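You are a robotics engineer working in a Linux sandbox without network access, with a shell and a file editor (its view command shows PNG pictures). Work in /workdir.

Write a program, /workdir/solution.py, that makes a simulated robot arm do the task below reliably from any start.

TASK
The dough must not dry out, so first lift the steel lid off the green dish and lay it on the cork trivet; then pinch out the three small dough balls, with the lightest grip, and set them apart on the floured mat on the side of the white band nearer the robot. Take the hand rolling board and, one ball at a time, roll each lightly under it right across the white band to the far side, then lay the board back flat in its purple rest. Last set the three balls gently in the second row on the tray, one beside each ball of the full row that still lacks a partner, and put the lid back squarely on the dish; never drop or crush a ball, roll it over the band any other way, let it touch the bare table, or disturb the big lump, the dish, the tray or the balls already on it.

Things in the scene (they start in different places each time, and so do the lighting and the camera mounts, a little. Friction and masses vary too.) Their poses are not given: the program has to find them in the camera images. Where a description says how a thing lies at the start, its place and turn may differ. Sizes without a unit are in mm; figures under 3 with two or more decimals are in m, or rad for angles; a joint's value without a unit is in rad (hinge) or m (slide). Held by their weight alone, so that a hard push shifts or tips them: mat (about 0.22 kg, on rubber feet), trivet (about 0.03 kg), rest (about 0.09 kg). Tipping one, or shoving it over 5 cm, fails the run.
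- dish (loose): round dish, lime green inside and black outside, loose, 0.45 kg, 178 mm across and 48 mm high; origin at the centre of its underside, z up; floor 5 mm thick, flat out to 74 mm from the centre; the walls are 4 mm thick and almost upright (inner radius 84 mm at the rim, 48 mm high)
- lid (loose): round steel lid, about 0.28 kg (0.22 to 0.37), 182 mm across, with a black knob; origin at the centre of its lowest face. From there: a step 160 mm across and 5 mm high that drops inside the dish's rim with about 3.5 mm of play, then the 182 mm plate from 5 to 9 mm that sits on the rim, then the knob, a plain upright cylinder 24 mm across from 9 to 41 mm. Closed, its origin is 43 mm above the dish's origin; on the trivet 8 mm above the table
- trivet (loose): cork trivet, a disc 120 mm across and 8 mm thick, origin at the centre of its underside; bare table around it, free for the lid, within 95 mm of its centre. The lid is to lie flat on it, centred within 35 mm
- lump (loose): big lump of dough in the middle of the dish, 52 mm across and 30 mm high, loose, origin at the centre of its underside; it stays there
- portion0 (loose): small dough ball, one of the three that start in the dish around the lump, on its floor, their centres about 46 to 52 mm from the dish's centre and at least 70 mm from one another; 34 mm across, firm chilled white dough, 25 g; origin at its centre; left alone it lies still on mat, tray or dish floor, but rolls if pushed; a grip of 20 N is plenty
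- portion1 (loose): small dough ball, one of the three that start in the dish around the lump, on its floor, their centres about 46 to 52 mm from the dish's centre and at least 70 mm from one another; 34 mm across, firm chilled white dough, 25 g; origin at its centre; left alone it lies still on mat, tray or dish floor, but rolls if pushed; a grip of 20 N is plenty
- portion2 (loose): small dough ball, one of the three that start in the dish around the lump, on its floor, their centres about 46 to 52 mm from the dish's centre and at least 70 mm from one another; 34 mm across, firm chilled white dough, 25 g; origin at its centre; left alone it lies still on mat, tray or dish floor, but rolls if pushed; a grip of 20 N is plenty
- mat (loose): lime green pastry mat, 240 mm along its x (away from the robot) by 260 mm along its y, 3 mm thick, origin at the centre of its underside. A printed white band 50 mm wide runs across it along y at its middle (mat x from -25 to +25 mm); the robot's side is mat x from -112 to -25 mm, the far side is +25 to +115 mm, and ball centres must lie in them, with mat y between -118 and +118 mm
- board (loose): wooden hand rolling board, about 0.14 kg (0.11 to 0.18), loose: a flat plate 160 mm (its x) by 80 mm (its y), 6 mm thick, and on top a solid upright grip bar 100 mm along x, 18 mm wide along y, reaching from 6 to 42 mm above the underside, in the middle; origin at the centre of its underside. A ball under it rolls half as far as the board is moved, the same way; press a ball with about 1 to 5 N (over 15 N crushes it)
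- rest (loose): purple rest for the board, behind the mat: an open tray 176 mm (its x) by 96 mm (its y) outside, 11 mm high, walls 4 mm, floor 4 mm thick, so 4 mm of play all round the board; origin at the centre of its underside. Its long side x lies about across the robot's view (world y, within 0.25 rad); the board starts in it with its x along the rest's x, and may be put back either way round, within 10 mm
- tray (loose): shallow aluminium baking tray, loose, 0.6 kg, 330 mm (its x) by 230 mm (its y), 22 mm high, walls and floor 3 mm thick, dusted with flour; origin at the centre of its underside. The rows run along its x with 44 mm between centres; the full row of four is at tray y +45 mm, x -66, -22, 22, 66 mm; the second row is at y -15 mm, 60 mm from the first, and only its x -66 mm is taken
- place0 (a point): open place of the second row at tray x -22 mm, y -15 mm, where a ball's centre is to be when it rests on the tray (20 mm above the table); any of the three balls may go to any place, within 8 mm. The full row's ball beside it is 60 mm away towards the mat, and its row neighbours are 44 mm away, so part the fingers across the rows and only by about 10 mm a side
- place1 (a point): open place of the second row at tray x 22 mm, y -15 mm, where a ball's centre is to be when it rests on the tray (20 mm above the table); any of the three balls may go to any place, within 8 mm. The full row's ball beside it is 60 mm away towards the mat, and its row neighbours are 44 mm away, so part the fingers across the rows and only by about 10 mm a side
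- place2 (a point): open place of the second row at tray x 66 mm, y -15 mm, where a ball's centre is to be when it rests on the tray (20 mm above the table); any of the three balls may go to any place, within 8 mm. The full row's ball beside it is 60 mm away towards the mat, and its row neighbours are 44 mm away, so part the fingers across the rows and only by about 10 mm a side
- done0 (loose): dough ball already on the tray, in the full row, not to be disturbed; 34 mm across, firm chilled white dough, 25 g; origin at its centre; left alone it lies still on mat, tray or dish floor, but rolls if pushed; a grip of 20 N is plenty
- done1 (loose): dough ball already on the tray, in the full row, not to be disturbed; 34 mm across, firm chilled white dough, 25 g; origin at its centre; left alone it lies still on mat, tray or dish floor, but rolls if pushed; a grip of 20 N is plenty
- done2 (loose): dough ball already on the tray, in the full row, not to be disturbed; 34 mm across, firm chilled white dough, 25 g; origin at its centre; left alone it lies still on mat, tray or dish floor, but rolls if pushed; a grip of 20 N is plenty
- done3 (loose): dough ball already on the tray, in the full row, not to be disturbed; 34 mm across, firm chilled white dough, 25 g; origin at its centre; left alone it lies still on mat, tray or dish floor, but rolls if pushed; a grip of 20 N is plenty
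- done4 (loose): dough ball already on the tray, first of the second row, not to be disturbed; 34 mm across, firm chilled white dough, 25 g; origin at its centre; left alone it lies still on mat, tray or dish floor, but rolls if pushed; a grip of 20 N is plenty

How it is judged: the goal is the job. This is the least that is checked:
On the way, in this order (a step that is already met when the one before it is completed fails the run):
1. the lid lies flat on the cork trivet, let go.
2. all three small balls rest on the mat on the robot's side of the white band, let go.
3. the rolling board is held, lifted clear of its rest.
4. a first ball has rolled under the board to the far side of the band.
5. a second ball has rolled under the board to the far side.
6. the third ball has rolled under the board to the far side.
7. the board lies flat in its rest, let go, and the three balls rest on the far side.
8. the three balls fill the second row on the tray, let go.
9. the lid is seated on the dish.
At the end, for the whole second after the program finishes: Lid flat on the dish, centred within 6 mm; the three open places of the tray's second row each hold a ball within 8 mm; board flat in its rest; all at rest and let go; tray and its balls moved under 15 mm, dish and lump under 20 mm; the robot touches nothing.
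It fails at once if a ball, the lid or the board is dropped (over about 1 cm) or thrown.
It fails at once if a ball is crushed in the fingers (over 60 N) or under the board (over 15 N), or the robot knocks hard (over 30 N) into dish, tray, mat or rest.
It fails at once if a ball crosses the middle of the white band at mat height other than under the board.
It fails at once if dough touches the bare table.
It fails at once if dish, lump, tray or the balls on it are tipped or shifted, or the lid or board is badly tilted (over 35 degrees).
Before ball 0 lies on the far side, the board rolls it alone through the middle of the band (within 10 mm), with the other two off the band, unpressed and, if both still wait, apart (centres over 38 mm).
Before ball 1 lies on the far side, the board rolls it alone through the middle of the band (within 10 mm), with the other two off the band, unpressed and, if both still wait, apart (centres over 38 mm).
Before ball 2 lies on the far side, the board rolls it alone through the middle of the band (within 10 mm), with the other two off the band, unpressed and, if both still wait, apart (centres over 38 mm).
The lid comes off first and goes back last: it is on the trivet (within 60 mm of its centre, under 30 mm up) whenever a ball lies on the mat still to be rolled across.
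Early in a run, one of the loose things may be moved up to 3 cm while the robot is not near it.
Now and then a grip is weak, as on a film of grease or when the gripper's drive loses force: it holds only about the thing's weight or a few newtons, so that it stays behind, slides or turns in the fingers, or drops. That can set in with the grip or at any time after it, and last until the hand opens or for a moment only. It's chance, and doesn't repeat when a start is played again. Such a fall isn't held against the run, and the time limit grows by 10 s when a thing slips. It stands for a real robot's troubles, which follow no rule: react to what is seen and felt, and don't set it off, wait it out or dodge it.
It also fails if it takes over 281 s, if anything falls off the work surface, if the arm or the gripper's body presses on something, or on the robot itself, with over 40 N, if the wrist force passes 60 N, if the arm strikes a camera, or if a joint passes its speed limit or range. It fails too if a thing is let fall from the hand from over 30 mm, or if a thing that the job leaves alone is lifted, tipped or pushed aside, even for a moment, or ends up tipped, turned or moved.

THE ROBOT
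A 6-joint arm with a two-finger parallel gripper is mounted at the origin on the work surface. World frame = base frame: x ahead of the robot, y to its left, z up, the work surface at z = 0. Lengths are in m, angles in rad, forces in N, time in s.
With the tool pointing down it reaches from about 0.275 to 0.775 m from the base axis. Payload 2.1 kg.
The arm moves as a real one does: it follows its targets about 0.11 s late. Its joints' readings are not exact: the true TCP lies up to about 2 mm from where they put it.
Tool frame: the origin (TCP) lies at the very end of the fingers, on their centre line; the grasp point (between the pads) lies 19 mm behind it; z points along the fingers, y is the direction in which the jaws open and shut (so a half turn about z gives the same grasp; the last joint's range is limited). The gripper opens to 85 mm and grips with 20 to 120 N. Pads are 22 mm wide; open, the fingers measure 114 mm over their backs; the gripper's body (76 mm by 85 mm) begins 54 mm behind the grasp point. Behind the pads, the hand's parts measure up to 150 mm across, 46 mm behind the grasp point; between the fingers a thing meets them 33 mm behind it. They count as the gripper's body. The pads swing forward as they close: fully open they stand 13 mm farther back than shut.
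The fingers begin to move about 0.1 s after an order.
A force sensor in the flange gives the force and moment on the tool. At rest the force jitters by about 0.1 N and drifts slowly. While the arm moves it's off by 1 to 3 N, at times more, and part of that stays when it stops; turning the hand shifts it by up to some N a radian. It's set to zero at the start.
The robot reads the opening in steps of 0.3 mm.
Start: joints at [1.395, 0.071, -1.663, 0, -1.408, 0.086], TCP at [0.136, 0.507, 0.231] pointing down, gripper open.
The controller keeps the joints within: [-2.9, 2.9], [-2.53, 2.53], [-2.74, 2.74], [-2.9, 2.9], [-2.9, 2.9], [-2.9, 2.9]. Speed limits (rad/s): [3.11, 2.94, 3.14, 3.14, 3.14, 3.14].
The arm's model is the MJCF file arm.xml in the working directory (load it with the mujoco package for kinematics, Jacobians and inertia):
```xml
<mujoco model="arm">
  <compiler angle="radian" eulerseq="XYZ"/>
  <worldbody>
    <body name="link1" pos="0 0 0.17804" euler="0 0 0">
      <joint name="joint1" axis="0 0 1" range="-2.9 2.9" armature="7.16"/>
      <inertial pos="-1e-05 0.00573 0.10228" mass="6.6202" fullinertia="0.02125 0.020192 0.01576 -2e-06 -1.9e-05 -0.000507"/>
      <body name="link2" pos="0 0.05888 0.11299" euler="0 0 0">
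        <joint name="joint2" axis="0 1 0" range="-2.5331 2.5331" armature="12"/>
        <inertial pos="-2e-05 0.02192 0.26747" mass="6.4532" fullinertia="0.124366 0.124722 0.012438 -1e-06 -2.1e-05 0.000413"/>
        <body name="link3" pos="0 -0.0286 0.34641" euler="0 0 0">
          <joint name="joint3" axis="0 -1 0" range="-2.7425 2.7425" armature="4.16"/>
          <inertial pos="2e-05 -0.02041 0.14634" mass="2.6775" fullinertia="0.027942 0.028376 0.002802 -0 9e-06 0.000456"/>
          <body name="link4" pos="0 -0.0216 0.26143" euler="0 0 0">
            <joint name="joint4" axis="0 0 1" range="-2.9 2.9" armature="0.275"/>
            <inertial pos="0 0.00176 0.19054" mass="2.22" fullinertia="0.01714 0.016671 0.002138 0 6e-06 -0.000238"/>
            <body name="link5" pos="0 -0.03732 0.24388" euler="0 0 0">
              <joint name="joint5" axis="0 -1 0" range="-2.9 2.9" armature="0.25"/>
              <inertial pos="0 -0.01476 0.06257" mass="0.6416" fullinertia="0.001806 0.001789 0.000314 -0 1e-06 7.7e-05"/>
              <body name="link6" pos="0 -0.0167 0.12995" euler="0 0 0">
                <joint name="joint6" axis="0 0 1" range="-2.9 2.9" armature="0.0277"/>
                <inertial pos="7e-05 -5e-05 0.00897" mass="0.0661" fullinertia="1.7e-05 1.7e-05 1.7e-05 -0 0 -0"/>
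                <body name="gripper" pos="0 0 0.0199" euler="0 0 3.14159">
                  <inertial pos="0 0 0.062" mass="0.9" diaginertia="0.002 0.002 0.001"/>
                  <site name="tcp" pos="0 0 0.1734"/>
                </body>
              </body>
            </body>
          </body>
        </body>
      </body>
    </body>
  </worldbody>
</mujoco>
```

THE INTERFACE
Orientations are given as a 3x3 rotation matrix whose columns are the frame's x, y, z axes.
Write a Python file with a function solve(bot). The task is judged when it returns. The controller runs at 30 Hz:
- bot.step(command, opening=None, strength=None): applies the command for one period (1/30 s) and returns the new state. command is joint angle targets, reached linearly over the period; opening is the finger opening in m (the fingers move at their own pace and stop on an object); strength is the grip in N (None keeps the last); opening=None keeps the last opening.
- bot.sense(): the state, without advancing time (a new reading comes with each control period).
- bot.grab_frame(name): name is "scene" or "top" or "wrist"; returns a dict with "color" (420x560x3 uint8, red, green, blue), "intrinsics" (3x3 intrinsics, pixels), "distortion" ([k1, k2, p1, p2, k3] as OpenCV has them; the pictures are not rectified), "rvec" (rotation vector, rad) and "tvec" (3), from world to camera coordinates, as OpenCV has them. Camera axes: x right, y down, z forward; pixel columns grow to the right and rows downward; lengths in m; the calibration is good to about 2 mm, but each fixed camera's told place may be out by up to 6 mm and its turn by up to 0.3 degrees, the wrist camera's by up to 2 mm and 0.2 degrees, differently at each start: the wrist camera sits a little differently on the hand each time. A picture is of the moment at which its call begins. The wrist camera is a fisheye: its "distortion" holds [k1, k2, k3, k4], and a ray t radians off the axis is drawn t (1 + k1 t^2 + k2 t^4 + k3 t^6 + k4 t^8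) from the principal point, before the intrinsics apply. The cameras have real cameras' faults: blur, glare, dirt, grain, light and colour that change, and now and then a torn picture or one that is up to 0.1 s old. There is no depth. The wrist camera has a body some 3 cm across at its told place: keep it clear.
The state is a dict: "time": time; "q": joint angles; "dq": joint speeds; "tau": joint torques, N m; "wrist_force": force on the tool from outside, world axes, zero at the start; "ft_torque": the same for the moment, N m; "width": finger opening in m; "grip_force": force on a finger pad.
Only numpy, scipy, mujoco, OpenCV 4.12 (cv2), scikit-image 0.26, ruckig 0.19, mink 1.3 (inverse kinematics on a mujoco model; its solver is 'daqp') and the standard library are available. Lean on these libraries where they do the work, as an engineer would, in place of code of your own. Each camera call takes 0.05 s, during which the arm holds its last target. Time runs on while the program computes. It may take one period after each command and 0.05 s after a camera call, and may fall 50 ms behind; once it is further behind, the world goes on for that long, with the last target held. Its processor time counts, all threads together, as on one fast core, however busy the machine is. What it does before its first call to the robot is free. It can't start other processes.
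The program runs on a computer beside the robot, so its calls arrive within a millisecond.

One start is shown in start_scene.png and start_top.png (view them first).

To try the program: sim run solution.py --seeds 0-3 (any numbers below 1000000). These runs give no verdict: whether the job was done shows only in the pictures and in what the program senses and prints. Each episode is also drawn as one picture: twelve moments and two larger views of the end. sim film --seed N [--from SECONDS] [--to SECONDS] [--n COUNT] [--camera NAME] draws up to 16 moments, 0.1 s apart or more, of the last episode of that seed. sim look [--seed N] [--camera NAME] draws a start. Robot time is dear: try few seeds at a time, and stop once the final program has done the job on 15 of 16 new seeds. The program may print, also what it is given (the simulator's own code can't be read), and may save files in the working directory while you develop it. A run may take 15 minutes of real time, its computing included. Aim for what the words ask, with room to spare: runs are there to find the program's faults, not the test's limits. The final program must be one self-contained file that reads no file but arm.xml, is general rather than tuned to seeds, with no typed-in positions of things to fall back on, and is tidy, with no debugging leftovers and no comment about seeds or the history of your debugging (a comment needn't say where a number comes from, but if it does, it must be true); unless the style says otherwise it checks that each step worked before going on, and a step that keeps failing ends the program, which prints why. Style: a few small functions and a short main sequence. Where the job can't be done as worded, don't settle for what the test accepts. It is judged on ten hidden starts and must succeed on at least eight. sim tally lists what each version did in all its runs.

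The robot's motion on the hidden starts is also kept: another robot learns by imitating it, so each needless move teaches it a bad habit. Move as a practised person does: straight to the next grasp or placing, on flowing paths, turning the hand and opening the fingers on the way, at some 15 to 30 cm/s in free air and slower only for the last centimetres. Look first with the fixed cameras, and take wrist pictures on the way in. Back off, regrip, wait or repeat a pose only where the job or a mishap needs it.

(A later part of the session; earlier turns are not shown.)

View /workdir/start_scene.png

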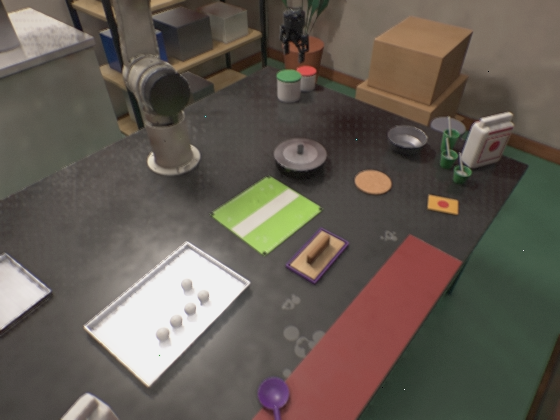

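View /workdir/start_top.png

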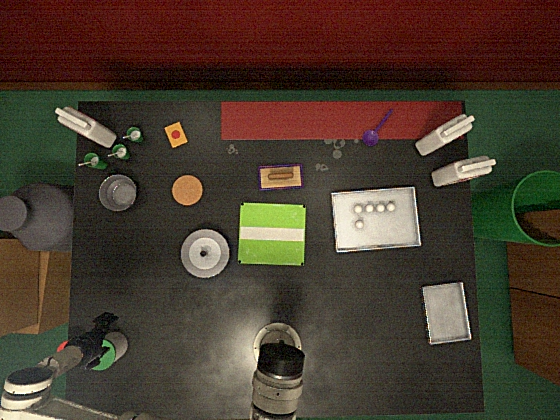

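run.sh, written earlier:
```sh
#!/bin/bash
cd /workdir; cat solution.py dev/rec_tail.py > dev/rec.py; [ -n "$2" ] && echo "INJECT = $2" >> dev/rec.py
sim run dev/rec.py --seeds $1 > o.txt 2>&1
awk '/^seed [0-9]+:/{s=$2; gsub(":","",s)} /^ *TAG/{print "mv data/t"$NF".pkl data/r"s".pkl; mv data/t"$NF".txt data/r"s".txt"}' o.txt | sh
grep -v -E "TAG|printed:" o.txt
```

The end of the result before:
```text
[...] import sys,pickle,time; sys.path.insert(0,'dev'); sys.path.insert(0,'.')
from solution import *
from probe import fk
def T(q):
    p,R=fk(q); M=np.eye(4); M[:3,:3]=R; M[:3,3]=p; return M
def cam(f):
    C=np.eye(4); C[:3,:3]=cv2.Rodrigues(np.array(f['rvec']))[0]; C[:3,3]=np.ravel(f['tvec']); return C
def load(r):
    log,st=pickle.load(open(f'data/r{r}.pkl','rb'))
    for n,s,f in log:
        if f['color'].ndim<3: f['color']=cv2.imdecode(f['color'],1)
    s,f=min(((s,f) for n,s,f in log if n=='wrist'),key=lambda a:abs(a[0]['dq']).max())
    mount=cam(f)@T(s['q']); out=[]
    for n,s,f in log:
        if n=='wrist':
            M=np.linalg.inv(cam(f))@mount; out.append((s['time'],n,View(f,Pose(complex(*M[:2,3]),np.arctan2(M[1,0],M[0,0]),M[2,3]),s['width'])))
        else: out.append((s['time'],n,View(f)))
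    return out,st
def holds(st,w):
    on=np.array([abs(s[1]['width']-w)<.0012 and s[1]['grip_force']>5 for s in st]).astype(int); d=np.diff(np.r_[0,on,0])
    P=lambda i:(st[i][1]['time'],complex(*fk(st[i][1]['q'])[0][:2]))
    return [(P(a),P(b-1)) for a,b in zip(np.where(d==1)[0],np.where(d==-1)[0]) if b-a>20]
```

```bash
cd /workdir && grep -n "TOUCH board" data/r103.txt; grep -A32 "slipped out of the fingers \[t=56" data/r103.txt; grep -A8 "slipped" data/r100.txt;  grep -A8 "ball slipped" data/r101.txt; t=$(grep -m1 "TOUCH board" data/r103.txt | awk '{print $1-0.9"-"$1+0.4}'); python3 dev/plot.py 103 $t t
```

```text
114:   31.00 TOUCH board gap 0.1 offset 0.5-0.9j -11.0
121:   36.22 TOUCH board gap 0.0 offset 0.5-0.9j -11.0
126:   41.38 TOUCH board gap -0.1 offset 0.5-0.9j -11.0
131:   47.18 TOUCH board gap -0.1 offset 0.5-0.9j -11.0
ball_to_tray: the ball slipped out of the fingers [t=56.7]
   57.90 search 468-93j yaw 0.00 z 0.020 score 0.48
   57.90 search 468-90j yaw 0.00 z 0.020 score 0.28
   58.12 spot ball    467.6  -89.7 yaw  0.003 off  3.1 dz   0.0 q 0.37 d 0.13 hyaw 1.36  NONE
   58.40 spot ball    467.1  -92.4 yaw  0.003 off  0.9 dz   0.0 q 0.38 d 0.11 hyaw 1.36  NONE
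   58.62 spot ball    466.8  -96.0 yaw  0.003 off  3.5 dz  -0.0 q 0.34 d 0.08 hyaw 1.36  NONE
   58.83 spot ball    453.0  -97.0 yaw  0.003 off 15.5 dz  -0.0 q 0.31 d 0.06 hyaw 1.36  NONE
   59.05 spot ball    452.5  -97.0 yaw  0.003 off 16.0 dz  -0.0 q 0.38 d 0.06 hyaw 1.36  NONE
   59.27 spot ball    452.5  -97.2 yaw  0.003 off 16.0 dz  -0.0 q 0.35 d 0.06 hyaw 1.36  NONE
   59.48 spot ball    452.6  -97.2 yaw  0.003 off 16.0 dz   0.0 q 0.38 d 0.06 hyaw 1.36  NONE
   59.70 spot ball    452.4  -97.1 yaw  0.003 off 16.2 dz  -0.0 q 0.38 d 0.06 hyaw 1.36  NONE
   59.92 spot ball    452.4  -97.1 yaw  0.003 off 16.1 dz  -0.0 q 0.38 d 0.06 hyaw 1.36  NONE
ball_to_tray: the wrist camera does not show the ball clearly [t=59.9]
   61.17 search 516+9j yaw 0.00 z 0.020 score 0.49
   61.17 search 345-486j yaw 0.00 z 0.020 score 0.24
   61.38 spot ball    517.9    5.6 yaw  0.003 off  4.1 dz  -0.0 q 1.00 d 0.07 hyaw 1.36  
   61.77 spot ball    517.6    6.4 yaw  0.003 off  0.9 dz  -0.0 q 1.00 d 0.03 hyaw 1.36  
   62.08 spot dish    386.1  264.9 yaw  0.000 off  2.9 dz   0.0 q 0.91 d 0.27 hyaw 1.37  
   62.08 spot ball    516.4    6.2 yaw  0.003 off  1.2 dz  -0.0 q 1.00 d 0.04 hyaw 1.37  
   62.30 spot dish    385.9  263.8 yaw  0.000 off  1.1 dz   0.0 q 0.98 d 0.26 hyaw 1.36  
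   62.30 spot ball    516.1    6.0 yaw  0.003 off  0.4 dz  -0.0 q 1.00 d 0.06 hyaw 1.36  
   64.38 spot ball    515.7    5.6 yaw  0.003 off  0.5 dz  -0.0 q 1.00 d 0.08 hyaw 1.36  
   64.63 GRASP ball w 32.4 yaw 1.36
   66.00 spot tray    474.1 -363.7 yaw  4.501 off  2.3 dz   0.0 q 0.69 d 0.25 hyaw 1.36  
   66.42 spot tray    475.2 -365.9 yaw  4.503 off  2.4 dz   0.0 q 0.97 d 0.14 hyaw 1.36  
   67.80 TOUCH ball gap -0.3 offset -0.5+0.0j 11.0
   68.00 spot ball    457.3 -383.8 yaw  0.003 off  1.4 dz  -0.0 q 0.88 d 0.08 hyaw 1.36  
   68.00 CONFIRM ball 1.4
   69.65 spot ball    521.1   84.4 yaw -0.000 off  2.9 dz  -0.0 q 1.00 d 0.12 hyaw 1.36  
   70.07 spot dish    385.1  265.8 yaw  0.000 off  2.2 dz   0.0 q 0.94 d 0.24 hyaw 1.36  
   70.07 spot ball    519.2   82.6 yaw -0.000 off  2.6 dz  -0.0 q 1.00 d 0.02 hyaw 1.36  
   70.95 spot ball    518.0   81.2 yaw -0.000 off  1.8 dz  -0.0 q 1.00 d 0.08 hyaw 1.36  
   71.20 GRASP ball w 32.4 yaw 1.36
ball_to_tray: the ball slipped out of the fingers [t=60.1]
   61.33 search 479+200j yaw 0.00 z 0.020 score 0.52
   61.33 search 410+212j yaw 0.00 z 0.020 score 0.30
   61.55 spot ball    482.0  194.1 yaw  0.003 off  6.5 dz  -0.0 q 0.88 d 0.12 hyaw -0.05  
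   61.83 spot ball    481.8  193.9 yaw  0.003 off  0.3 dz  -0.0 q 1.00 d 0.10 hyaw -0.05  
   62.15 spot dish    371.9  376.0 yaw  0.000 off  1.0 dz   0.0 q 1.00 d 0.26 hyaw -0.04  
   62.15 spot ball    481.3  193.3 yaw  0.003 off  0.8 dz  -0.0 q 1.00 d 0.05 hyaw -0.04  
   62.37 spot dish    371.4  376.5 yaw  0.000 off  0.6 dz   0.0 q 1.00 d 0.26 hyaw -0.04  
   62.37 spot ball    481.3  193.1 yaw  0.003 off  0.2 dz  -0.0 q 1.00 d 0.05 hyaw -0.04  
ball_to_tray: the ball slipped out of the fingers [t=63.4]
   64.67 search 480+32j yaw 0.00 z 0.020 score 0.57
   64.67 search 357-268j yaw 0.00 z 0.020 score 0.32
   64.86 spot ball    477.4   33.9 yaw  0.003 off  3.4 dz  -0.0 q 1.00 d 0.12 hyaw 0.06  
   65.14 spot ball    477.4   33.7 yaw  0.003 off  0.2 dz  -0.0 q 1.00 d 0.10 hyaw 0.06  
   65.42 spot ball    476.9   33.4 yaw  0.003 off  0.6 dz  -0.0 q 1.00 d 0.06 hyaw 0.06  
   65.61 spot ball    476.8   33.2 yaw  0.003 off  0.2 dz  -0.0 q 1.00 d 0.05 hyaw 0.06  
   66.46 spot ball    476.6   32.9 yaw  0.003 off  0.3 dz  -0.0 q 1.00 d 0.08 hyaw 0.06  
   66.71 GRASP ball w 32.4 yaw 0.06
30.10 cz 73.40 p [387.91 -48.92  78.  ] F [-3.  -2.4 -1.3] M [-0.08  0.12 -0.1 ] [17.2 58.5]
30.13 cz 70.85 p [381.02 -50.15  77.53] F [-3.5 -2.5 -2.3] M [-0.09  0.18 -0.11] [17.2 58.5]
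30.17 cz 67.51 p [375.11 -51.24  76.73] F [-2.9 -2.8 -1.3] M [-0.1   0.13 -0.1 ] [17.2 58.5]
30.20 cz 63.58 p [370.05 -52.16  75.38] F [-3.7 -1.5 -2.6] M [-0.05  0.22 -0.1 ] [17.2 58.5]
30.23 cz 60.26 p [366.24 -52.91  73.32] F [-3.  -2.5 -1.1] M [-0.09  0.18 -0.11] [17.2 58.5]
30.27 cz 57.59 p [363.29 -53.51  70.53] F [-3.7 -2.7 -0.9] M [-0.1   0.15 -0.12] [17.2 58.5]
30.30 cz 55.57 p [360.79 -53.95  67.29] F [-3.3 -2.8 -1.6] M [-0.11  0.17 -0.12] [17.2 58.5]
30.33 cz 54.13 p [358.73 -54.27  63.96] F [-3.6 -2.4 -1.4] M [-0.09  0.16 -0.11] [17.2 58.5]
30.37 cz 53.08 p [357.17 -54.47  60.9 ] F [-3.2 -2.6 -1.5] M [-0.07  0.15 -0.1 ] [17.2 58.5]
30.40 cz 52.27 p [356.05 -54.6   58.27] F [-3.3 -2.6 -1.7] M [-0.08  0.14 -0.11] [17.2 58.5]
30.43 cz 51.59 p [355.31 -54.67  56.11] F [-4.1 -2.3 -2.3] M [-0.08  0.16 -0.13] [17.2 58.5]
30.47 cz 51.03 p [354.87 -54.69  54.4 ] F [-3.1 -2.8 -1.5] M [-0.1   0.13 -0.13] [17.2 58.5]
30.50 cz 50.55 p [354.64 -54.69  53.09] F [-2.2 -2.8 -0.5] M [-0.11  0.08 -0.1 ] [17.2 58.5]
30.53 cz 50.15 p [354.53 -54.69  52.08] F [-2.5 -2.8 -1.1] M [-0.12  0.1  -0.11] [17.2 58.5]
30.57 cz 49.81 p [354.46 -54.69  51.32] F [-2.6 -2.5 -1.4] M [-0.1   0.09 -0.1 ] [17.2 58.5]
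30.60 cz 49.52 p [354.42 -54.69  50.73] F [-2.8 -2.3 -1.5] M [-0.07  0.09 -0.1 ] [17.2 58.5]
30.63 cz 49.27 p [354.41 -54.69  50.29] F [-2.4 -1.9 -1.6] M [-0.07  0.09 -0.1 ] [17.2 58.5]
30.67 cz 49.06 p [354.4  -54.7   49.94] F [-2.4 -2.2 -1.3] M [-0.08  0.1  -0.1 ] [17.2 58.5]
30.70 cz 48.89 p [354.4  -54.71  49.67] F [-2.9 -2.1 -1.4] M [-0.06  0.1  -0.11] [17.2 58.5]
30.73 cz 48.72 p [354.41 -54.73  49.45] F [-2.6 -2.1 -1.8] M [-0.07  0.1  -0.1 ] [17.2 58.5]
30.77 cz 48.56 p [354.42 -54.75  49.26] F [-2.5 -2.2 -1.6] M [-0.06  0.1  -0.1 ] [17.2 58.5]
30.80 cz 48.39 p [354.41 -54.77  49.09] F [-2.9 -2.  -1.3] M [-0.06  0.11 -0.1 ] [17.2 58.5]
30.83 cz 48.22 p [354.43 -54.78  48.93] F [-2.7 -2.3 -1.4] M [-0.07  0.11 -0.11] [17.2 58.5]
30.87 cz 48.06 p [354.4  -54.79  48.75] F [-2.9 -2.2 -1.4] M [-0.07  0.11 -0.1 ] [17.2 58.5]
30.90 cz 47.89 p [354.4  -54.81  48.59] F [-2.4 -1.9 -1.3] M [-0.05  0.1  -0.1 ] [17.2 58.5]
30.93 cz 47.72 p [354.38 -54.82  48.4 ] F [-2.4 -1.9 -1.6] M [-0.05  0.1  -0.11] [17.2 58.5]
30.97 cz 47.56 p [354.38 -54.82  48.23] F [-2.8 -2.3 -1.3] M [-0.06  0.07 -0.1 ] [17.2 58.5]
31.00 cz 47.39 p [354.42 -54.83  48.08] F [-2.6 -1.8  0.2] M [-0.07  0.03 -0.1 ] [17.2 58.6]
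31.03 cz 47.92 p [354.49 -54.83  47.96] F [-3.  -2.4  1.1] M [-0.09 -0.02 -0.11] [17.2 58.6]
31.07 cz 47.92 p [354.52 -54.84  47.89] F [-2.6 -2.2  1.8] M [-0.08 -0.07 -0.1 ] [17.2 58.7]
31.10 cz 47.94 p [354.52 -54.84  47.89] F [-2.6 -1.9  1.6] M [-0.08 -0.06 -0.1 ] [17.2 58.7]
31.13 cz 47.95 p [354.51 -54.84  47.88] F [-2.4 -2.4  1.8] M [-0.08 -0.07 -0.1 ] [17.2 58.7]
31.17 cz 47.96 p [354.52 -54.85  47.88] F [-2.5 -1.7  1.7] M [-0.07 -0.07 -0.09] [17.2 58.7]
31.20 cz 47.97 p [354.48 -54.86  47.82] F [-2.2 -2.   2.6] M [-0.07 -0.12 -0.09] [17.2 58.8]
31.23 cz 48.00 p [354.55 -54.87  47.78] F [-2.7 -1.8  3.1] M [-0.07 -0.08 -0.1 ] [17.2 58.9]
31.27 cz 48.04 p [354.86 -54.89  47.8 ] F [-3.  -1.2  2.7] M [-0.06 -0.07 -0.1 ] [17.2 58.9]
31.30 cz 48.07 p [355.41 -54.93  47.89] F [-2.5 -1.8  2.4] M [-0.08 -0.02 -0.11] [17.2 58.9]
31.33 cz 48.10 p [356.2  -54.98  47.98] F [-3.2 -1.6  1.4] M [-0.06  0.02 -0.11] [17.2 58.9]
31.37 cz 48.11 p [357.32 -55.06  48.05] F [-3.4 -1.6  0.7] M [-0.07  0.04 -0.1 ] [17.2 58.9]
31.40 cz 48.10 p [358.73 -55.16  48.09] F [-3.8 -1.6  0.4] M [-0.09  0.08 -0.13] [17.2 58.9]
```

```bash
cd /workdir && cat > dev/t12.py <<'EOF'
from lib import *
import re
for r in sys.argv[1:]:
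    vs,st=load(r); L=open(f'data/r{r}.txt').read().split('\n')
    for i,l in enumerate(L):
        m=re.search(r'ball slipped.*t=([\d.]+)',l)
        if not m: continue
        t=float(m[1]); k=[j for j,v in enumerate(vs) if v[0]>t and v[1]=='top']
        if not k: print(r,t,'no frames'); continue
        views=[v[2] for v in vs[k[0]:k[0]+3]]
        s=min(st,key=lambda s:abs(s[1]['time']-t)); xy=complex(*fk(s[1]['q'])[0][:2]); g=Pose(xy,0,0.02)
        print(r,t,'lost at',np.round(xy*1e3))
        b=Thing('ball',BALL,g,PINCH)
        for name,reach in(('near',0.03),('wide',0.15)):
            p,sc=search(BALL,views,g,reach,0,0.003)
            print('   ',name,np.round(p.xy*1e3),'%.2f'%sc,'each',[round(float(search(BALL,[v],p,0.012,0,0.003)[1]),2) for v in views],'share',[round(float(b.spot(v,p,0.012)[1]),2) for v in views])
EOF
cd dev/.. && PYTHONPATH=dev python3 dev/t12.py 100 101 103 15 13 6
```

```text
Traceback (most recent call last):
  File "/workdir/dev/t12.py", line 1, in <module>
    from lib import *
  File "/workdir/dev/lib.py", line 2, in <module>
    from solution import *
  File "/workdir/solution.py", line 8, in <module>
    import cv2
ModuleNotFoundError: No module named 'cv2'
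```

```bash
cd /workdir && echo $PYTHONPATH; python3 dev/t12.py 100 101 103 15 13 6
```

```text
100 60.1 lost at (484+178j)
    near (478+202j) 0.52 each [0.71, 0.48, 0.56] share [0.69, 0.57, 0.88]
    wide (478+202j) 0.52 each [0.71, 0.48, 0.56] share [0.69, 0.57, 0.88]
101 63.4 lost at (482+23j)
    near (479+32j) 0.56 each [0.31, 0.67, 0.86] share [0.44, 0.74, 1.0]
    wide (479+32j) 0.56 each [0.31, 0.67, 0.86] share [0.44, 0.74, 1.0]
103 14.1 lost at (366+216j)
    near (360+219j) 0.72 each [0.93, 0.84, 0.97] share [0.91, 0.9, 1.0]
    wide (360+219j) 0.72 each [0.93, 0.84, 0.97] share [0.91, 0.9, 1.0]
103 56.7 lost at (513-13j)
    near (516+2j) 0.46 each [0.25, 0.56, 0.97] share [0.63, 0.77, 1.0]
    wide (519+80j) 0.67 each [0.57, 0.53, 0.96] share [0.62, 0.73, 1.0]
15 19.4 lost at (397+336j)
    near (397+342j) 0.78 each [0.57, 0.9, 0.97] share [0.83, 1.0, 0.91]
    wide (379+294j) 0.79 each [0.9, 0.73, 0.78] share [1.0, 0.88, 0.38]
13 16.3 lost at (416+109j)
    near (440+121j) 0.35 each [0.6, 0.29, 0.23] share [0.64, 0.26, 0.16]
    wide (434+199j) 0.63 each [0.24, 0.94, 0.94] share [0.37, 0.88, 0.94]
13 90.4 lost at (537-196j)
    near (564-217j) 0.37 each [0.61, 0.34, 0.41] share [0.62, 0.26, 0.24]
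    wide (513-136j) 0.51 each [0.57, 0.59, 0.55] share [0.59, 0.41, 0.28]
```

```bash
cd /workdir && python3 - <<'EOF'
import sys; sys.path.insert(0,'dev')
from ed import Ed
e=Ed()
e.between('''        guess = ball.pose._replace(z=BALL_ON_MAT)
''','''    def find_again(''','''        guess = ball.pose._replace(z=BALL_ON_MAT)
        ball.pose, share = ball.spot(views[-1], guess, 0.036)
        stayed = share > CLEAR and likely(ball.pose.xy)
        if not stayed:
            found = [search(BALL, views, guess, 0.4, 0, 0.003, likely=likely),
                     search(BALL_ON_WHITE, views, guess, 0.4, 0, 0.003, likely=lambda xy: likely(xy) & on_white(xy))]
            ball.pose = max(found, key=lambda each: each[1])[0]
        ball.shape = BALL_ON_WHITE if on_white(ball.pose.xy) else BALL
        raised = on_white(ball.pose.xy) or inside(self.on_mat(ball), 0.12, 0.13)
        ball.put(ball.pose._replace(z=BALL_IN_DISH if self.in_dish(ball) else BALL_ON_MAT if raised else BALL_R))
        ball.seen = stayed

''')
e.rep('''    def find_ball_again(self, ball, views):
''','''    def find_ball_again(self, ball, views):
        """Look under the hand first, in the wrist picture (the last of `views`), then all around."""
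''')
e.rep('''    if lost in table.balls and not arm.held:
''','''    if lost in table.unchecked() and not arm.held:
''')
e.rep('''gap = touch_down(arm, BALL_ON_MAT + BALL_R)''','''gap = touch_down(arm, BALL_ON_MAT + BALL_R, haste=2.2)''')
e.rep('''        rim.seen = False
''','''        print(f"the {arm.held.name} caught on the {rim.name}")
        rim.seen = False
''')
e.rep('''        carry(arm, aim, 0.035, also=table.unchecked())
''','''        carry(arm, aim, 0.035, also=table.unchecked())
''')
e.rep('''    """A board that is loose or has shifted in the fingers goes back to its rest, to be taken afresh."""''',
'''    """Roll the balls over. A board that is loose or has shifted in the fingers is put back and taken afresh."""''')
e.rep('''        arm.held.astray |= apart(now, arm.grasped) > 0.003
''','''        print(f"the {arm.held.name} has shifted in the fingers")
        arm.held.astray |= apart(now, arm.grasped) > 0.003
''')
e.rep('''        pose, score = search(shape, views, Pose(0.5 + 0j, yaw, z), 0.6, swing, cell, likely=likely)''',
'''        pose, score = search(shape, views, Pose(SEARCH_CENTRE, yaw, z), SEARCH_REACH, swing, cell, likely=likely)''')
e.rep('''TRIES = 5
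''','''TRIES = 5
SEARCH_CENTRE, SEARCH_REACH = 0.5 + 0j, 0.6  # the square in front of the arm that the fixed cameras search
''')
e.save()
EOF
awk 'length>120{print FILENAME": "FNR}' solution.py; python3 -c "import ast,sys;ast.parse(open('solution.py').read())"; sed -n '/^def roll(/,/^def ball_to_tray/p' solution.py
```

```text
def roll(arm, table, ball, side):
    """The board travels twice as far as the ball, so the ball starts as far ahead as it ends behind."""
    mat, board = table.mat, table.board

    def way():
        return (RUN_UP - table.on_mat(ball).real) * turn(mat.pose.yaw)

    def aim():
        xy = ball.pose.xy - way() / 2
        return xy, nearest_yaw(mat.pose.yaw - arm.offset.yaw, mat.pose.yaw, xy)

    carry(arm, aim, 0.056, also=table.unchecked())
    if not board.astray and table.next_to_roll(side) is ball:
        gap = touch_down(arm, BALL_ON_MAT + BALL_R, haste=2.2)
        board.astray = abs(gap) > 0.0025 or not press_along(arm, ball, way())
        ball.seen = False
    arm.rise(0.054, 0.074)


def press_along(arm, ball, way):
    """Roll the ball that far under the board, pressing lightly. True if it was felt nearly all the way."""
    start, level, tare = ball.pose, arm.goal.z, np.median(arm.forces)
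    stroke, felt = arm.push(2 * way, speed=0.085), []
    while arm.clock < stroke.end:
        felt.append(arm.forces[-1] - tare)
        arm.end[2] = max(arm.end[2] + 0.0006 * (felt[-1] - PRESS) * PERIOD, level - 0.003)
        ball.put(start._replace(xy=start.xy + way - complex(*stroke.left(arm.clock)[:2]) / 2))
        arm.tick()
    return np.percentile(felt, 25) > 1.0


def roll_balls(arm, table):
    """Roll the balls over. A board that is loose or has shifted in the fingers is put back and taken afresh."""
    board, rest = table.board, table.rest

    def in_rest():
        return not board.astray and inside(seen_from(rest.pose, board.pose.xy), 0.005, 0.005)

    def aim():
        return rest.pose.xy, nearest_yaw(rest.pose.yaw - arm.offset.yaw, home, rest.pose.xy)

    if not arm.held and (table.next_to_roll() or not in_rest()):
        heading = np.clip(arm.goal.yaw, -1, 1)
        grasp(arm, board, lambda: (board.pose.xy, nearest_yaw(board.pose.yaw, heading, board.pose.xy)),
              0.060, 0.049, 0.076, [rest])
    if arm.held:
        home = arm.goal.yaw
        for _ in range(2 * len(table.balls)):
            ball = table.next_to_roll(np.sign(home))
            if ball and not board.astray:
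                roll(arm, table, ball, np.sign(home))
        carry(arm, aim, 0.035, also=table.unchecked())
        seat(arm, aim, BOARD_IN_REST, rest)
        view = release(arm, BOARD_IN_REST, 0.050, 0.090)
        rest.look(view)
        confirm(arm, view, board)
        require(in_rest(), "the board lies on the wall of its rest")
    for ball in table.unchecked():
        inspect(arm, table, ball)
    require(not table.next_to_roll(), "a ball has yet to cross the band")


def ball_to_tray(arm, table, ball, place):
```

```bash
cd /workdir && dev/run.sh 103 "[('ball',1,0.0,.5,.004),('ball',5,0.0,.5,.004)]"; python3 dev/ana.py 103; grep -A7 slipped data/r103.txt; grep -E "GRASP|TOUCH" data/r103.txt
```

```text
seed 103: ran (79.81 s, 0.92 s of it while the program computed)
  peaks (forces smoothed over 0.04 s; joint_speed as a share of its limit): {'wrist_N': 17.95, 'joint_speed': 0.6}
    ball_to_mat: the ball slipped out of the fingers [t=14.6]
    ball_to_tray: the ball slipped out of the fingers [t=57.3]
    Done.
seed 103 drawn, picture: /workdir/pics/film_47_103.png
1 run
103 vs partner -1.6-0.3j(q0.9) -0.2-1.1j(q0.9) -3.1+10.6j(q0.2) -2.1-0.7j(q0.9) roll N [0.9 2.6 4.4 5. ] late [(0.2, 0.39)]
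   gaps li:-0.5 ba:0.3 ba:0.4 ba:0.4 bo:0.4 bo:0.3 bo:0.4 bo:0.3 ba:-0.5 ba:-0.6 ba:5.0 li:0.8
ball_to_mat: the ball slipped out of the fingers [t=14.6]
   15.86 spot ball    366.7  215.5 yaw  0.003 off  4.4 dz  -0.0 q 1.00 d 0.06 hyaw 1.26  
   16.04 spot dish    382.0  262.3 yaw  0.000 off  0.9 dz  -0.0 q 0.97 d 0.03 hyaw 1.26  
   16.04 spot ball    345.9  295.0 yaw -0.000 off  1.8 dz  -0.0 q 1.00 d 0.08 hyaw 1.26  
   16.04 spot ball    367.0  215.9 yaw  0.003 off  0.5 dz  -0.0 q 1.00 d 0.06 hyaw 1.26  
   16.23 spot dish    382.0  262.4 yaw  0.000 off  0.0 dz  -0.0 q 0.97 d 0.03 hyaw 1.26  
   16.23 spot ball    345.9  295.1 yaw -0.000 off  0.1 dz  -0.0 q 1.00 d 0.07 hyaw 1.26  
   16.23 spot ball    366.9  215.9 yaw  0.003 off  0.1 dz  -0.0 q 1.00 d 0.06 hyaw 1.26  
--
ball_to_tray: the ball slipped out of the fingers [t=57.3]
   58.49 spot ball    516.7    5.9 yaw  0.006 off 20.9 dz  -0.0 q 1.00 d 0.03 hyaw 1.36  
   58.71 spot dish    385.7  264.4 yaw  0.000 off  2.3 dz   0.0 q 0.97 d 0.29 hyaw 1.36  
   58.71 spot ball    516.7    5.9 yaw  0.006 off  0.0 dz  -0.0 q 1.00 d 0.03 hyaw 1.36  
   58.92 spot dish    386.5  263.7 yaw  0.000 off  1.0 dz   0.0 q 0.97 d 0.28 hyaw 1.36  
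   58.92 spot ball    516.4    6.1 yaw  0.006 off  0.4 dz  -0.0 q 1.00 d 0.04 hyaw 1.36  
   59.77 spot ball    515.5    5.4 yaw  0.006 off  1.1 dz  -0.0 q 1.00 d 0.08 hyaw 1.36  
   60.02 GRASP ball w 32.4 yaw 1.36
    3.17 GRASP lid w 23.0 yaw 1.31
    5.92 TOUCH lid gap -0.5 offset 0.2-0.4j -14.0
    9.06 GRASP ball w 32.4 yaw 0.16
   11.53 TOUCH ball gap 0.3 offset -2.0+0.0j 11.0
   13.96 GRASP ball w 32.4 yaw 1.26
   17.39 GRASP ball w 32.4 yaw 1.26
   19.86 TOUCH ball gap 0.4 offset -0.5+0.0j 11.0
   22.66 GRASP ball w 32.4 yaw 2.41
   25.69 TOUCH ball gap 0.4 offset -1.1+0.0j 11.0
   28.56 GRASP board w 17.2 yaw 1.41
   31.38 TOUCH board gap 0.4 offset 0.6-0.8j -11.0
   36.71 TOUCH board gap 0.3 offset 0.6-0.8j -11.0
   42.04 TOUCH board gap 0.4 offset 0.6-0.8j -11.0
   47.77 TOUCH board gap 0.3 offset 0.6-0.8j -11.0
   50.74 GRASP ball w 32.4 yaw 1.36
   53.62 TOUCH ball gap -0.5 offset -0.6+0.0j 11.0
   56.59 GRASP ball w 32.4 yaw 1.36
   60.02 GRASP ball w 32.4 yaw 1.36
   63.23 TOUCH ball gap -0.6 offset -0.9+0.0j 11.0
   66.62 GRASP ball w 32.4 yaw 1.36
   69.66 TOUCH ball gap 5.0 offset -1.8+0.0j 11.0
   74.16 GRASP lid w 23.0 yaw 1.31
   76.81 TOUCH lid gap 0.8 offset -1.5-0.5j -14.0
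```

```bash
cd /workdir && python3 dev/plot.py 103 66.5-70.1 t | cut -c1-140
```

```text
66.53 cz 9.00 p [519.31  82.38   8.92] F [ 0.  -0.1 -0.7] M [0.   0.01 0.  ] [41.3  0. ]
66.56 cz 9.00 p [519.32  82.42   8.91] F [-0.9  0.2  0.1] M [0.03 0.14 0.  ] [36.3  0.3]
66.59 cz 9.00 p [519.37  82.44   8.95] F [-0.3 -0.1  1.5] M [0.01 0.07 0.  ] [32.4 19.7]
66.62 cz 9.00 p [519.38  82.46   8.98] F [-0.3  0.4  1.4] M [-0.01  0.09  0.01] [32.4 19.7]
66.66 cz 9.02 p [519.39  82.48   9.  ] F [-0.3  0.2  1.1] M [-0.01  0.08  0.01] [32.4 19.7]
66.69 cz 9.17 p [519.39  82.5    9.02] F [-0.6  0.3  1. ] M [-0.01  0.09  0.  ] [32.4 19.7]
66.72 cz 9.56 p [519.4   82.52   9.05] F [-0.2  0.5  0.3] M [-0.02  0.1   0.01] [32.4 19.8]
66.76 cz 10.33 p [519.42  82.52   9.09] F [-0.2  0.3 -0.1] M [-0.01  0.08  0.01] [32.4 19.8]
66.79 cz 11.59 p [519.52  82.55   9.25] F [-0.1  0.1 -0.9] M [0.01 0.01 0.02] [32.4 19.9]
66.83 cz 13.48 p [519.49  82.55   9.57] F [-0.1  0.2 -0.7] M [ 0.01 -0.01  0.02] [32.4 19.9]
66.86 cz 16.10 p [519.23  82.49  10.24] F [ 0.3  0.6 -1.3] M [ 0.02 -0.01  0.01] [32.4 19.9]
66.89 cz 19.40 p [518.8   82.38  11.31] F [ 0.6  0.8 -1.6] M [0.02 0.   0.01] [32.4 19.9]
66.92 cz 23.26 p [518.38  82.28  12.97] F [ 0.6  0.4 -2.2] M [-0.    0.01  0.  ] [32.4 19.9]
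66.96 cz 27.57 p [518.09  82.21  15.37] F [ 0.5  0.3 -2.3] M [0.   0.03 0.01] [32.4 19.9]
66.99 cz 32.18 p [518.05  82.2   18.58] F [ 0.6  0.7 -2.5] M [0.   0.01 0.  ] [32.4 19.9]
67.03 cz 36.99 p [518.19  82.23  22.5 ] F [ 0.4  1.6 -2.4] M [0.02 0.06 0.02] [32.4 19.9]
67.06 cz 41.86 p [518.42  82.26  27.  ] F [ 0.   0.3 -2.2] M [0.02 0.03 0.02] [32.4 19.9]
67.09 cz 46.66 p [518.67  82.06  31.88] F [ 0.9  0.3 -1.1] M [ 0.02 -0.01 -0.  ] [32.4 19.9]
67.12 cz 51.29 p [518.85  81.44  36.95] F [ 0.6  0.2 -0.4] M [ 0.02  0.02 -0.01] [32.4 19.9]
67.16 cz 55.60 p [518.91  80.28  42.04] F [ 0.4  0.3 -1. ] M [0.04 0.02 0.  ] [32.4 19.9]
67.19 cz 59.48 p [518.86  78.43  47.02] F [ 0.3  1.  -1.2] M [0.05 0.02 0.01] [32.4 19.9]
67.22 cz 62.81 p [518.71  75.82  51.8 ] F [-0.   1.4 -1.1] M [0.06 0.06 0.01] [32.4 19.9]
67.26 cz 65.45 p [518.68  72.37  56.41] F [ 0.6  1.9 -0.8] M [0.09 0.04 0.03] [32.4 19.9]
67.29 cz 67.36 p [518.47  67.99  60.52] F [ 0.5  1.5 -0.6] M [0.08 0.01 0.02] [32.4 19.9]
67.33 cz 68.64 p [517.94  62.63  63.92] F [0.4 1.3 0.1] M [ 0.09 -0.    0.02] [32.4 19.9]
67.36 cz 69.42 p [517.11  56.34  66.56] F [ 1.1  1.6 -0.8] M [0.06 0.02 0.01] [32.4 19.9]
67.39 cz 69.83 p [516.11  49.31  68.54] F [ 1.   1.4 -1. ] M [0.04 0.02 0.  ] [32.4 19.9]
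67.42 cz 69.98 p [515.    41.61  69.94] F [0.7 1.3 0. ] M [0.07 0.01 0.03] [32.4 19.9]
67.46 cz 70.00 p [513.79  33.36  70.84] F [ 1.   1.6 -0.1] M [0.06 0.01 0.02] [32.4 19.9]
67.49 cz 70.00 p [512.52  24.66  71.36] F [ 1.3  1.1 -1. ] M [ 0.06 -0.01  0.03] [32.4 19.9]
67.53 cz 70.00 p [511.17  15.64  71.59] F [ 0.8  0.3 -0.3] M [0.02 0.03 0.01] [32.4 19.9]
67.56 cz 70.00 p [509.74   6.43  71.63] F [ 0.5  0.4 -1.2] M [0.02 0.01 0.02] [32.4 19.9]
67.59 cz 70.00 p [508.26  -2.88  71.6 ] F [ 0.9  0.6 -1.7] M [0.01 0.01 0.01] [32.4 19.9]
67.62 cz 70.00 p [506.77 -12.23  71.54] F [-0.   0.3 -1.5] M [0.01 0.04 0.01] [32.4 19.9]
67.66 cz 70.00 p [505.31 -21.56  71.5 ] F [ 0.4  0.9 -2.1] M [0.01 0.05 0.01] [32.4 19.9]
67.69 cz 70.00 p [503.86 -30.87  71.46] F [-0.   1.2 -1.3] M [0.02 0.03 0.03] [32.4 19.9]
67.72 cz 70.00 p [502.48 -40.17  71.46] F [ 0.3  0.6 -1.5] M [0.04 0.03 0.04] [32.4 19.9]
67.76 cz 70.00 p [501.15 -49.44  71.45] F [ 0.7  0.  -1.5] M [0.02 0.03 0.03] [32.4 19.9]
67.79 cz 70.00 p [499.83 -58.7   71.45] F [ 0.9  0.1 -1.7] M [0.02 0.01 0.01] [32.4 19.9]
67.83 cz 70.00 p [498.5  -67.96  71.45] F [-0.3  1.3 -1.8] M [0.02 0.02 0.01] [32.4 19.9]
67.86 cz 70.00 p [497.13 -77.2   71.45] F [-0.2  1.7 -0.9] M [0.03 0.   0.03] [32.4 19.9]
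67.89 cz 70.00 p [495.62 -86.43  71.43] F [-0.3  0.8 -0.4] M [0.02 0.01 0.02] [32.4 19.9]
67.92 cz 70.00 p [494.1  -95.66  71.41] F [0.9 0.3 0.4] M [0.01 0.01 0.01] [32.4 19.9]
67.96 cz 70.00 p [ 492.72 -104.9    71.43] F [ 0.2  0.1 -1.4] M [0.02 0.03 0.  ] [32.4 19.9]
67.99 cz 70.00 p [ 491.45 -114.14   71.5 ] F [-0.5 -0.3 -1.2] M [0.02 0.03 0.  ] [32.4 19.9]
68.03 cz 70.00 p [ 490.25 -123.4    71.57] F [ 0.9  0.8 -1.3] M [0.04 0.02 0.03] [32.4 19.9]
68.06 cz 70.00 p [ 489.07 -132.66   71.62] F [-0.2  0.1 -1. ] M [0.03 0.01 0.03] [32.4 19.9]
68.09 cz 70.00 p [ 487.78 -141.92   71.64] F [-0.1  0.2 -1. ] M [ 0.02 -0.    0.01] [32.4 19.9]
68.12 cz 70.00 p [ 486.43 -151.16   71.64] F [ 1.1  0.4 -1.3] M [0.01 0.03 0.02] [32.4 19.9]
68.16 cz 70.00 p [ 485.09 -160.39   71.63] F [ 1.2  0.6 -0.8] M [0.02 0.01 0.02] [32.4 19.9]
68.19 cz 70.00 p [ 483.75 -169.63   71.62] F [-0.2  1.  -0.9] M [0.02 0.04 0.02] [32.4 19.9]
68.22 cz 70.00 p [ 482.42 -178.88   71.62] F [ 0.4  0.5 -0.8] M [0.02 0.01 0.01] [32.4 19.9]
68.26 cz 70.00 p [ 481.07 -188.12   71.62] F [-0.  1. -1.] M [0.03 0.02 0.03] [32.4 19.9]
68.29 cz 70.00 p [ 479.74 -197.37   71.62] F [ 0.2  0.6 -1.2] M [0.02 0.05 0.02] [32.4 19.9]
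68.33 cz 70.00 p [ 478.4  -206.6    71.62] F [-0.   0.5 -1.2] M [0.02 0.03 0.02] [32.4 19.9]
68.36 cz 70.00 p [ 477.07 -215.85   71.62] F [ 0.4  0.5 -1.6] M [0.02 0.02 0.02] [32.4 19.9]
68.39 cz 70.00 p [ 475.73 -225.1    71.64] F [-0.5  1.3 -0.7] M [0.06 0.02 0.04] [32.4 19.9]
68.42 cz 70.00 p [ 474.39 -234.34   71.63] F [ 1.   0.6 -0.9] M [ 0.03 -0.    0.01] [32.4 19.9]
68.51 cz 70.00 p [ 470.98 -258.9    71.74] F [-0.5 -3.  -1. ] M [-0.14  0.04  0.01] [32.4 19.9]
68.54 cz 70.00 p [ 469.6  -266.92   71.49] F [-0.   0.1 -1.2] M [0.05 0.01 0.01] [33.   7.7]
68.58 cz 70.00 p [ 468.19 -275.27   71.44] F [ 0.2  0.7 -0.6] M [ 0.06 -0.    0.02] [33.5  3. ]
68.61 cz 70.00 p [ 466.9  -284.3    71.56] F [-0.4  1.1 -0.5] M [0.06 0.01 0.03] [33.5  2.4]
68.64 cz 70.00 p [ 465.6  -293.65   71.68] F [-0.5  0.7 -1. ] M [0.02 0.01 0.01] [33.5  1.8]
68.67 cz 70.00 p [ 464.14 -302.96   71.72] F [-0.6  0.3 -0.7] M [0.02 0.01 0.02] [33.5  1.8]
68.71 cz 70.00 p [ 462.58 -312.13   71.71] F [ 0.1  0.3 -0.9] M [0.02 0.01 0.02] [32.4 20.7]
68.74 cz 70.00 p [ 460.99 -321.21   71.68] F [-0.   0.6 -1. ] M [0.01 0.01 0.01] [32.4 20.5]
68.78 cz 70.00 p [ 459.48 -330.3    71.69] F [-0.2  0.5 -0.9] M [0.04 0.02 0.02] [32.4 20.5]
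68.81 cz 69.80 p [ 458.07 -339.44   71.73] F [-0.3 -0.1 -0.7] M [0.06 0.03 0.04] [32.4 20.5]
68.89 cz 68.79 p [ 454.78 -363.59   71.81] F [-0.  -1.6 -0.3] M [-0.12  0.03  0.02] [32.4 20.5]
68.92 cz 67.61 p [ 453.44 -371.25   71.3 ] F [-1.  -0.  -0.8] M [0.04 0.01 0.02] [32.4 20.5]
68.96 cz 66.03 p [ 452.12 -378.86   70.8 ] F [ 0.3 -0.6  0.9] M [ 0.03 -0.01 -0.  ] [32.4 20.5]
68.99 cz 63.49 p [ 451.12 -386.79   70.21] F [-0.5  0.1  0.2] M [0.02 0.02 0.02] [32.4 20.5]
69.03 cz 60.12 p [ 450.33 -394.64   69.23] F [ 0.2 -0.6  0.4] M [-0.02  0.02  0.01] [32.4 20.5]
69.06 cz 56.05 p [ 449.59 -401.9    67.61] F [-0.1 -0.7  0.5] M [-0.03 -0.    0.03] [32.4 20.5]
69.09 cz 51.40 p [ 448.77 -408.23   65.16] F [ 1.3 -0.1 -0.1] M [-0.03  0.01  0.02] [32.4 20.5]
69.12 cz 46.29 p [ 448.23 -413.73   61.86] F [ 0.7 -0.1  0.6] M [-0.03 -0.01  0.02] [32.4 20.5]
69.16 cz 40.85 p [ 447.77 -418.2    57.76] F [ 0.3 -0.1  0.7] M [-0.03 -0.    0.03] [32.4 20.5]
69.19 cz 35.20 p [ 447.33 -421.59   53.02] F [-0.5 -0.2 -0.3] M [-0.05  0.01  0.02] [32.4 20.5]
69.22 cz 29.84 p [ 446.91 -424.     47.8 ] F [ 0.3 -0.3 -0. ] M [-0.02 -0.    0.03] [32.4 20.5]
69.26 cz 25.86 p [ 446.59 -425.6    42.31] F [-0.1 -0.7 -0.6] M [-0.04  0.04  0.01] [32.4 20.5]
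69.29 cz 22.85 p [ 446.41 -426.45   36.76] F [ 0.1 -0.2 -1.8] M [-0.    0.    0.01] [32.4 20.5]
69.33 cz 20.48 p [ 446.44 -426.87   31.78] F [-0.6  0.2 -1. ] M [-0.    0.04  0.02] [32.4 20.5]
69.36 cz 18.56 p [ 446.56 -426.96   27.52] F [ 0.8  0.1 -0.8] M [ 0.02 -0.01  0.01] [32.4 20.5]
69.39 cz 16.98 p [ 446.58 -426.91   24.02] F [-0.1 -0.1 -1. ] M [0.01 0.   0.01] [32.4 20.5]
69.42 cz 15.69 p [ 446.65 -426.81   21.31] F [ 0.3 -0.5 -1.3] M [-0.01 -0.02 -0.01] [32.4 20.5]
69.46 cz 14.61 p [ 446.79 -426.74   19.27] F [ 0.8 -0.1 -1.1] M [ 0.01 -0.01  0.  ] [32.4 20.5]
69.49 cz 13.72 p [ 447.03 -426.71   17.79] F [ 0.4  0.6 -1.7] M [ 0.01 -0.    0.01] [32.4 20.5]
69.53 cz 12.97 p [ 447.29 -426.74   16.67] F [ 0.1 -0.7 -1.1] M [ 0.   -0.01 -0.  ] [32.4 20.5]
69.56 cz 12.35 p [ 447.53 -426.76   15.78] F [ 0.5  0.2 -1.4] M [-0.01  0.01  0.  ] [32.4 20.5]
69.59 cz 11.82 p [ 447.71 -426.79   15.03] F [ 0.2  0.  -1.2] M [-0.01  0.01  0.  ] [32.4 20.5]
69.62 cz 11.37 p [ 447.83 -426.8    14.34] F [0.4 0.  0.4] M [0.02 0.02 0.  ] [32.4 20.7]
69.66 cz 11.00 p [ 447.88 -426.86   13.95] F [-1.7  0.1 14.2] M [ 0.11  0.41 -0.01] [32.4 21.6]
69.69 cz 12.24 p [ 447.9  -426.88   13.77] F [-3.   0.7 18.9] M [ 0.2   0.65 -0.02] [32.4 21.9]
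69.72 cz 12.24 p [ 447.9  -426.89   13.75] F [-2.9  0.8 18.4] M [ 0.19  0.69 -0.02] [32.4 21.9]
69.76 cz 12.24 p [ 447.92 -426.9    13.77] F [-3.1  0.7 17.7] M [ 0.21  0.73 -0.02] [32.4 21.8]
69.79 cz 12.24 p [ 448.02 -426.92   13.54] F [-0.  -0.3 -1.1] M [-0.01  0.01 -0.01] [36.  0.]
69.83 cz 12.24 p [ 448.04 -426.91   13.47] F [-0.2 -0.1 -1.1] M [ 0.01  0.03 -0.01] [40.7  0. ]
69.86 cz 12.35 p [ 448.01 -426.89   13.41] F [ 0.  -0.3 -0.6] M [-0.01  0.01 -0.01] [43.8  0. ]
69.94 cz 13.13 p [ 447.95 -426.83   13.23] F [ 0.  -0.3 -0.6] M [-0.01  0.02 -0.01] [44.  0.]
69.97 cz 14.13 p [ 447.96 -426.78   13.17] F [-0.7 -0.4 -0.9] M [-0.01  0.03 -0.01] [44.  0.]
70.01 cz 15.69 p [ 447.91 -426.72   13.17] F [-0.4 -0.3 -0.7] M [-0.03  0.01 -0.01] [44.  0.]
70.04 cz 17.93 p [ 447.64 -426.47   13.26] F [-0.1 -0.5 -1.1] M [-0.02  0.02 -0.  ] [44.  0.]
70.08 cz 20.96 p [ 447.25 -426.12   13.72] F [-0.2  0.3 -1.2] M [0.01 0.01 0.02] [44.  0.]
```

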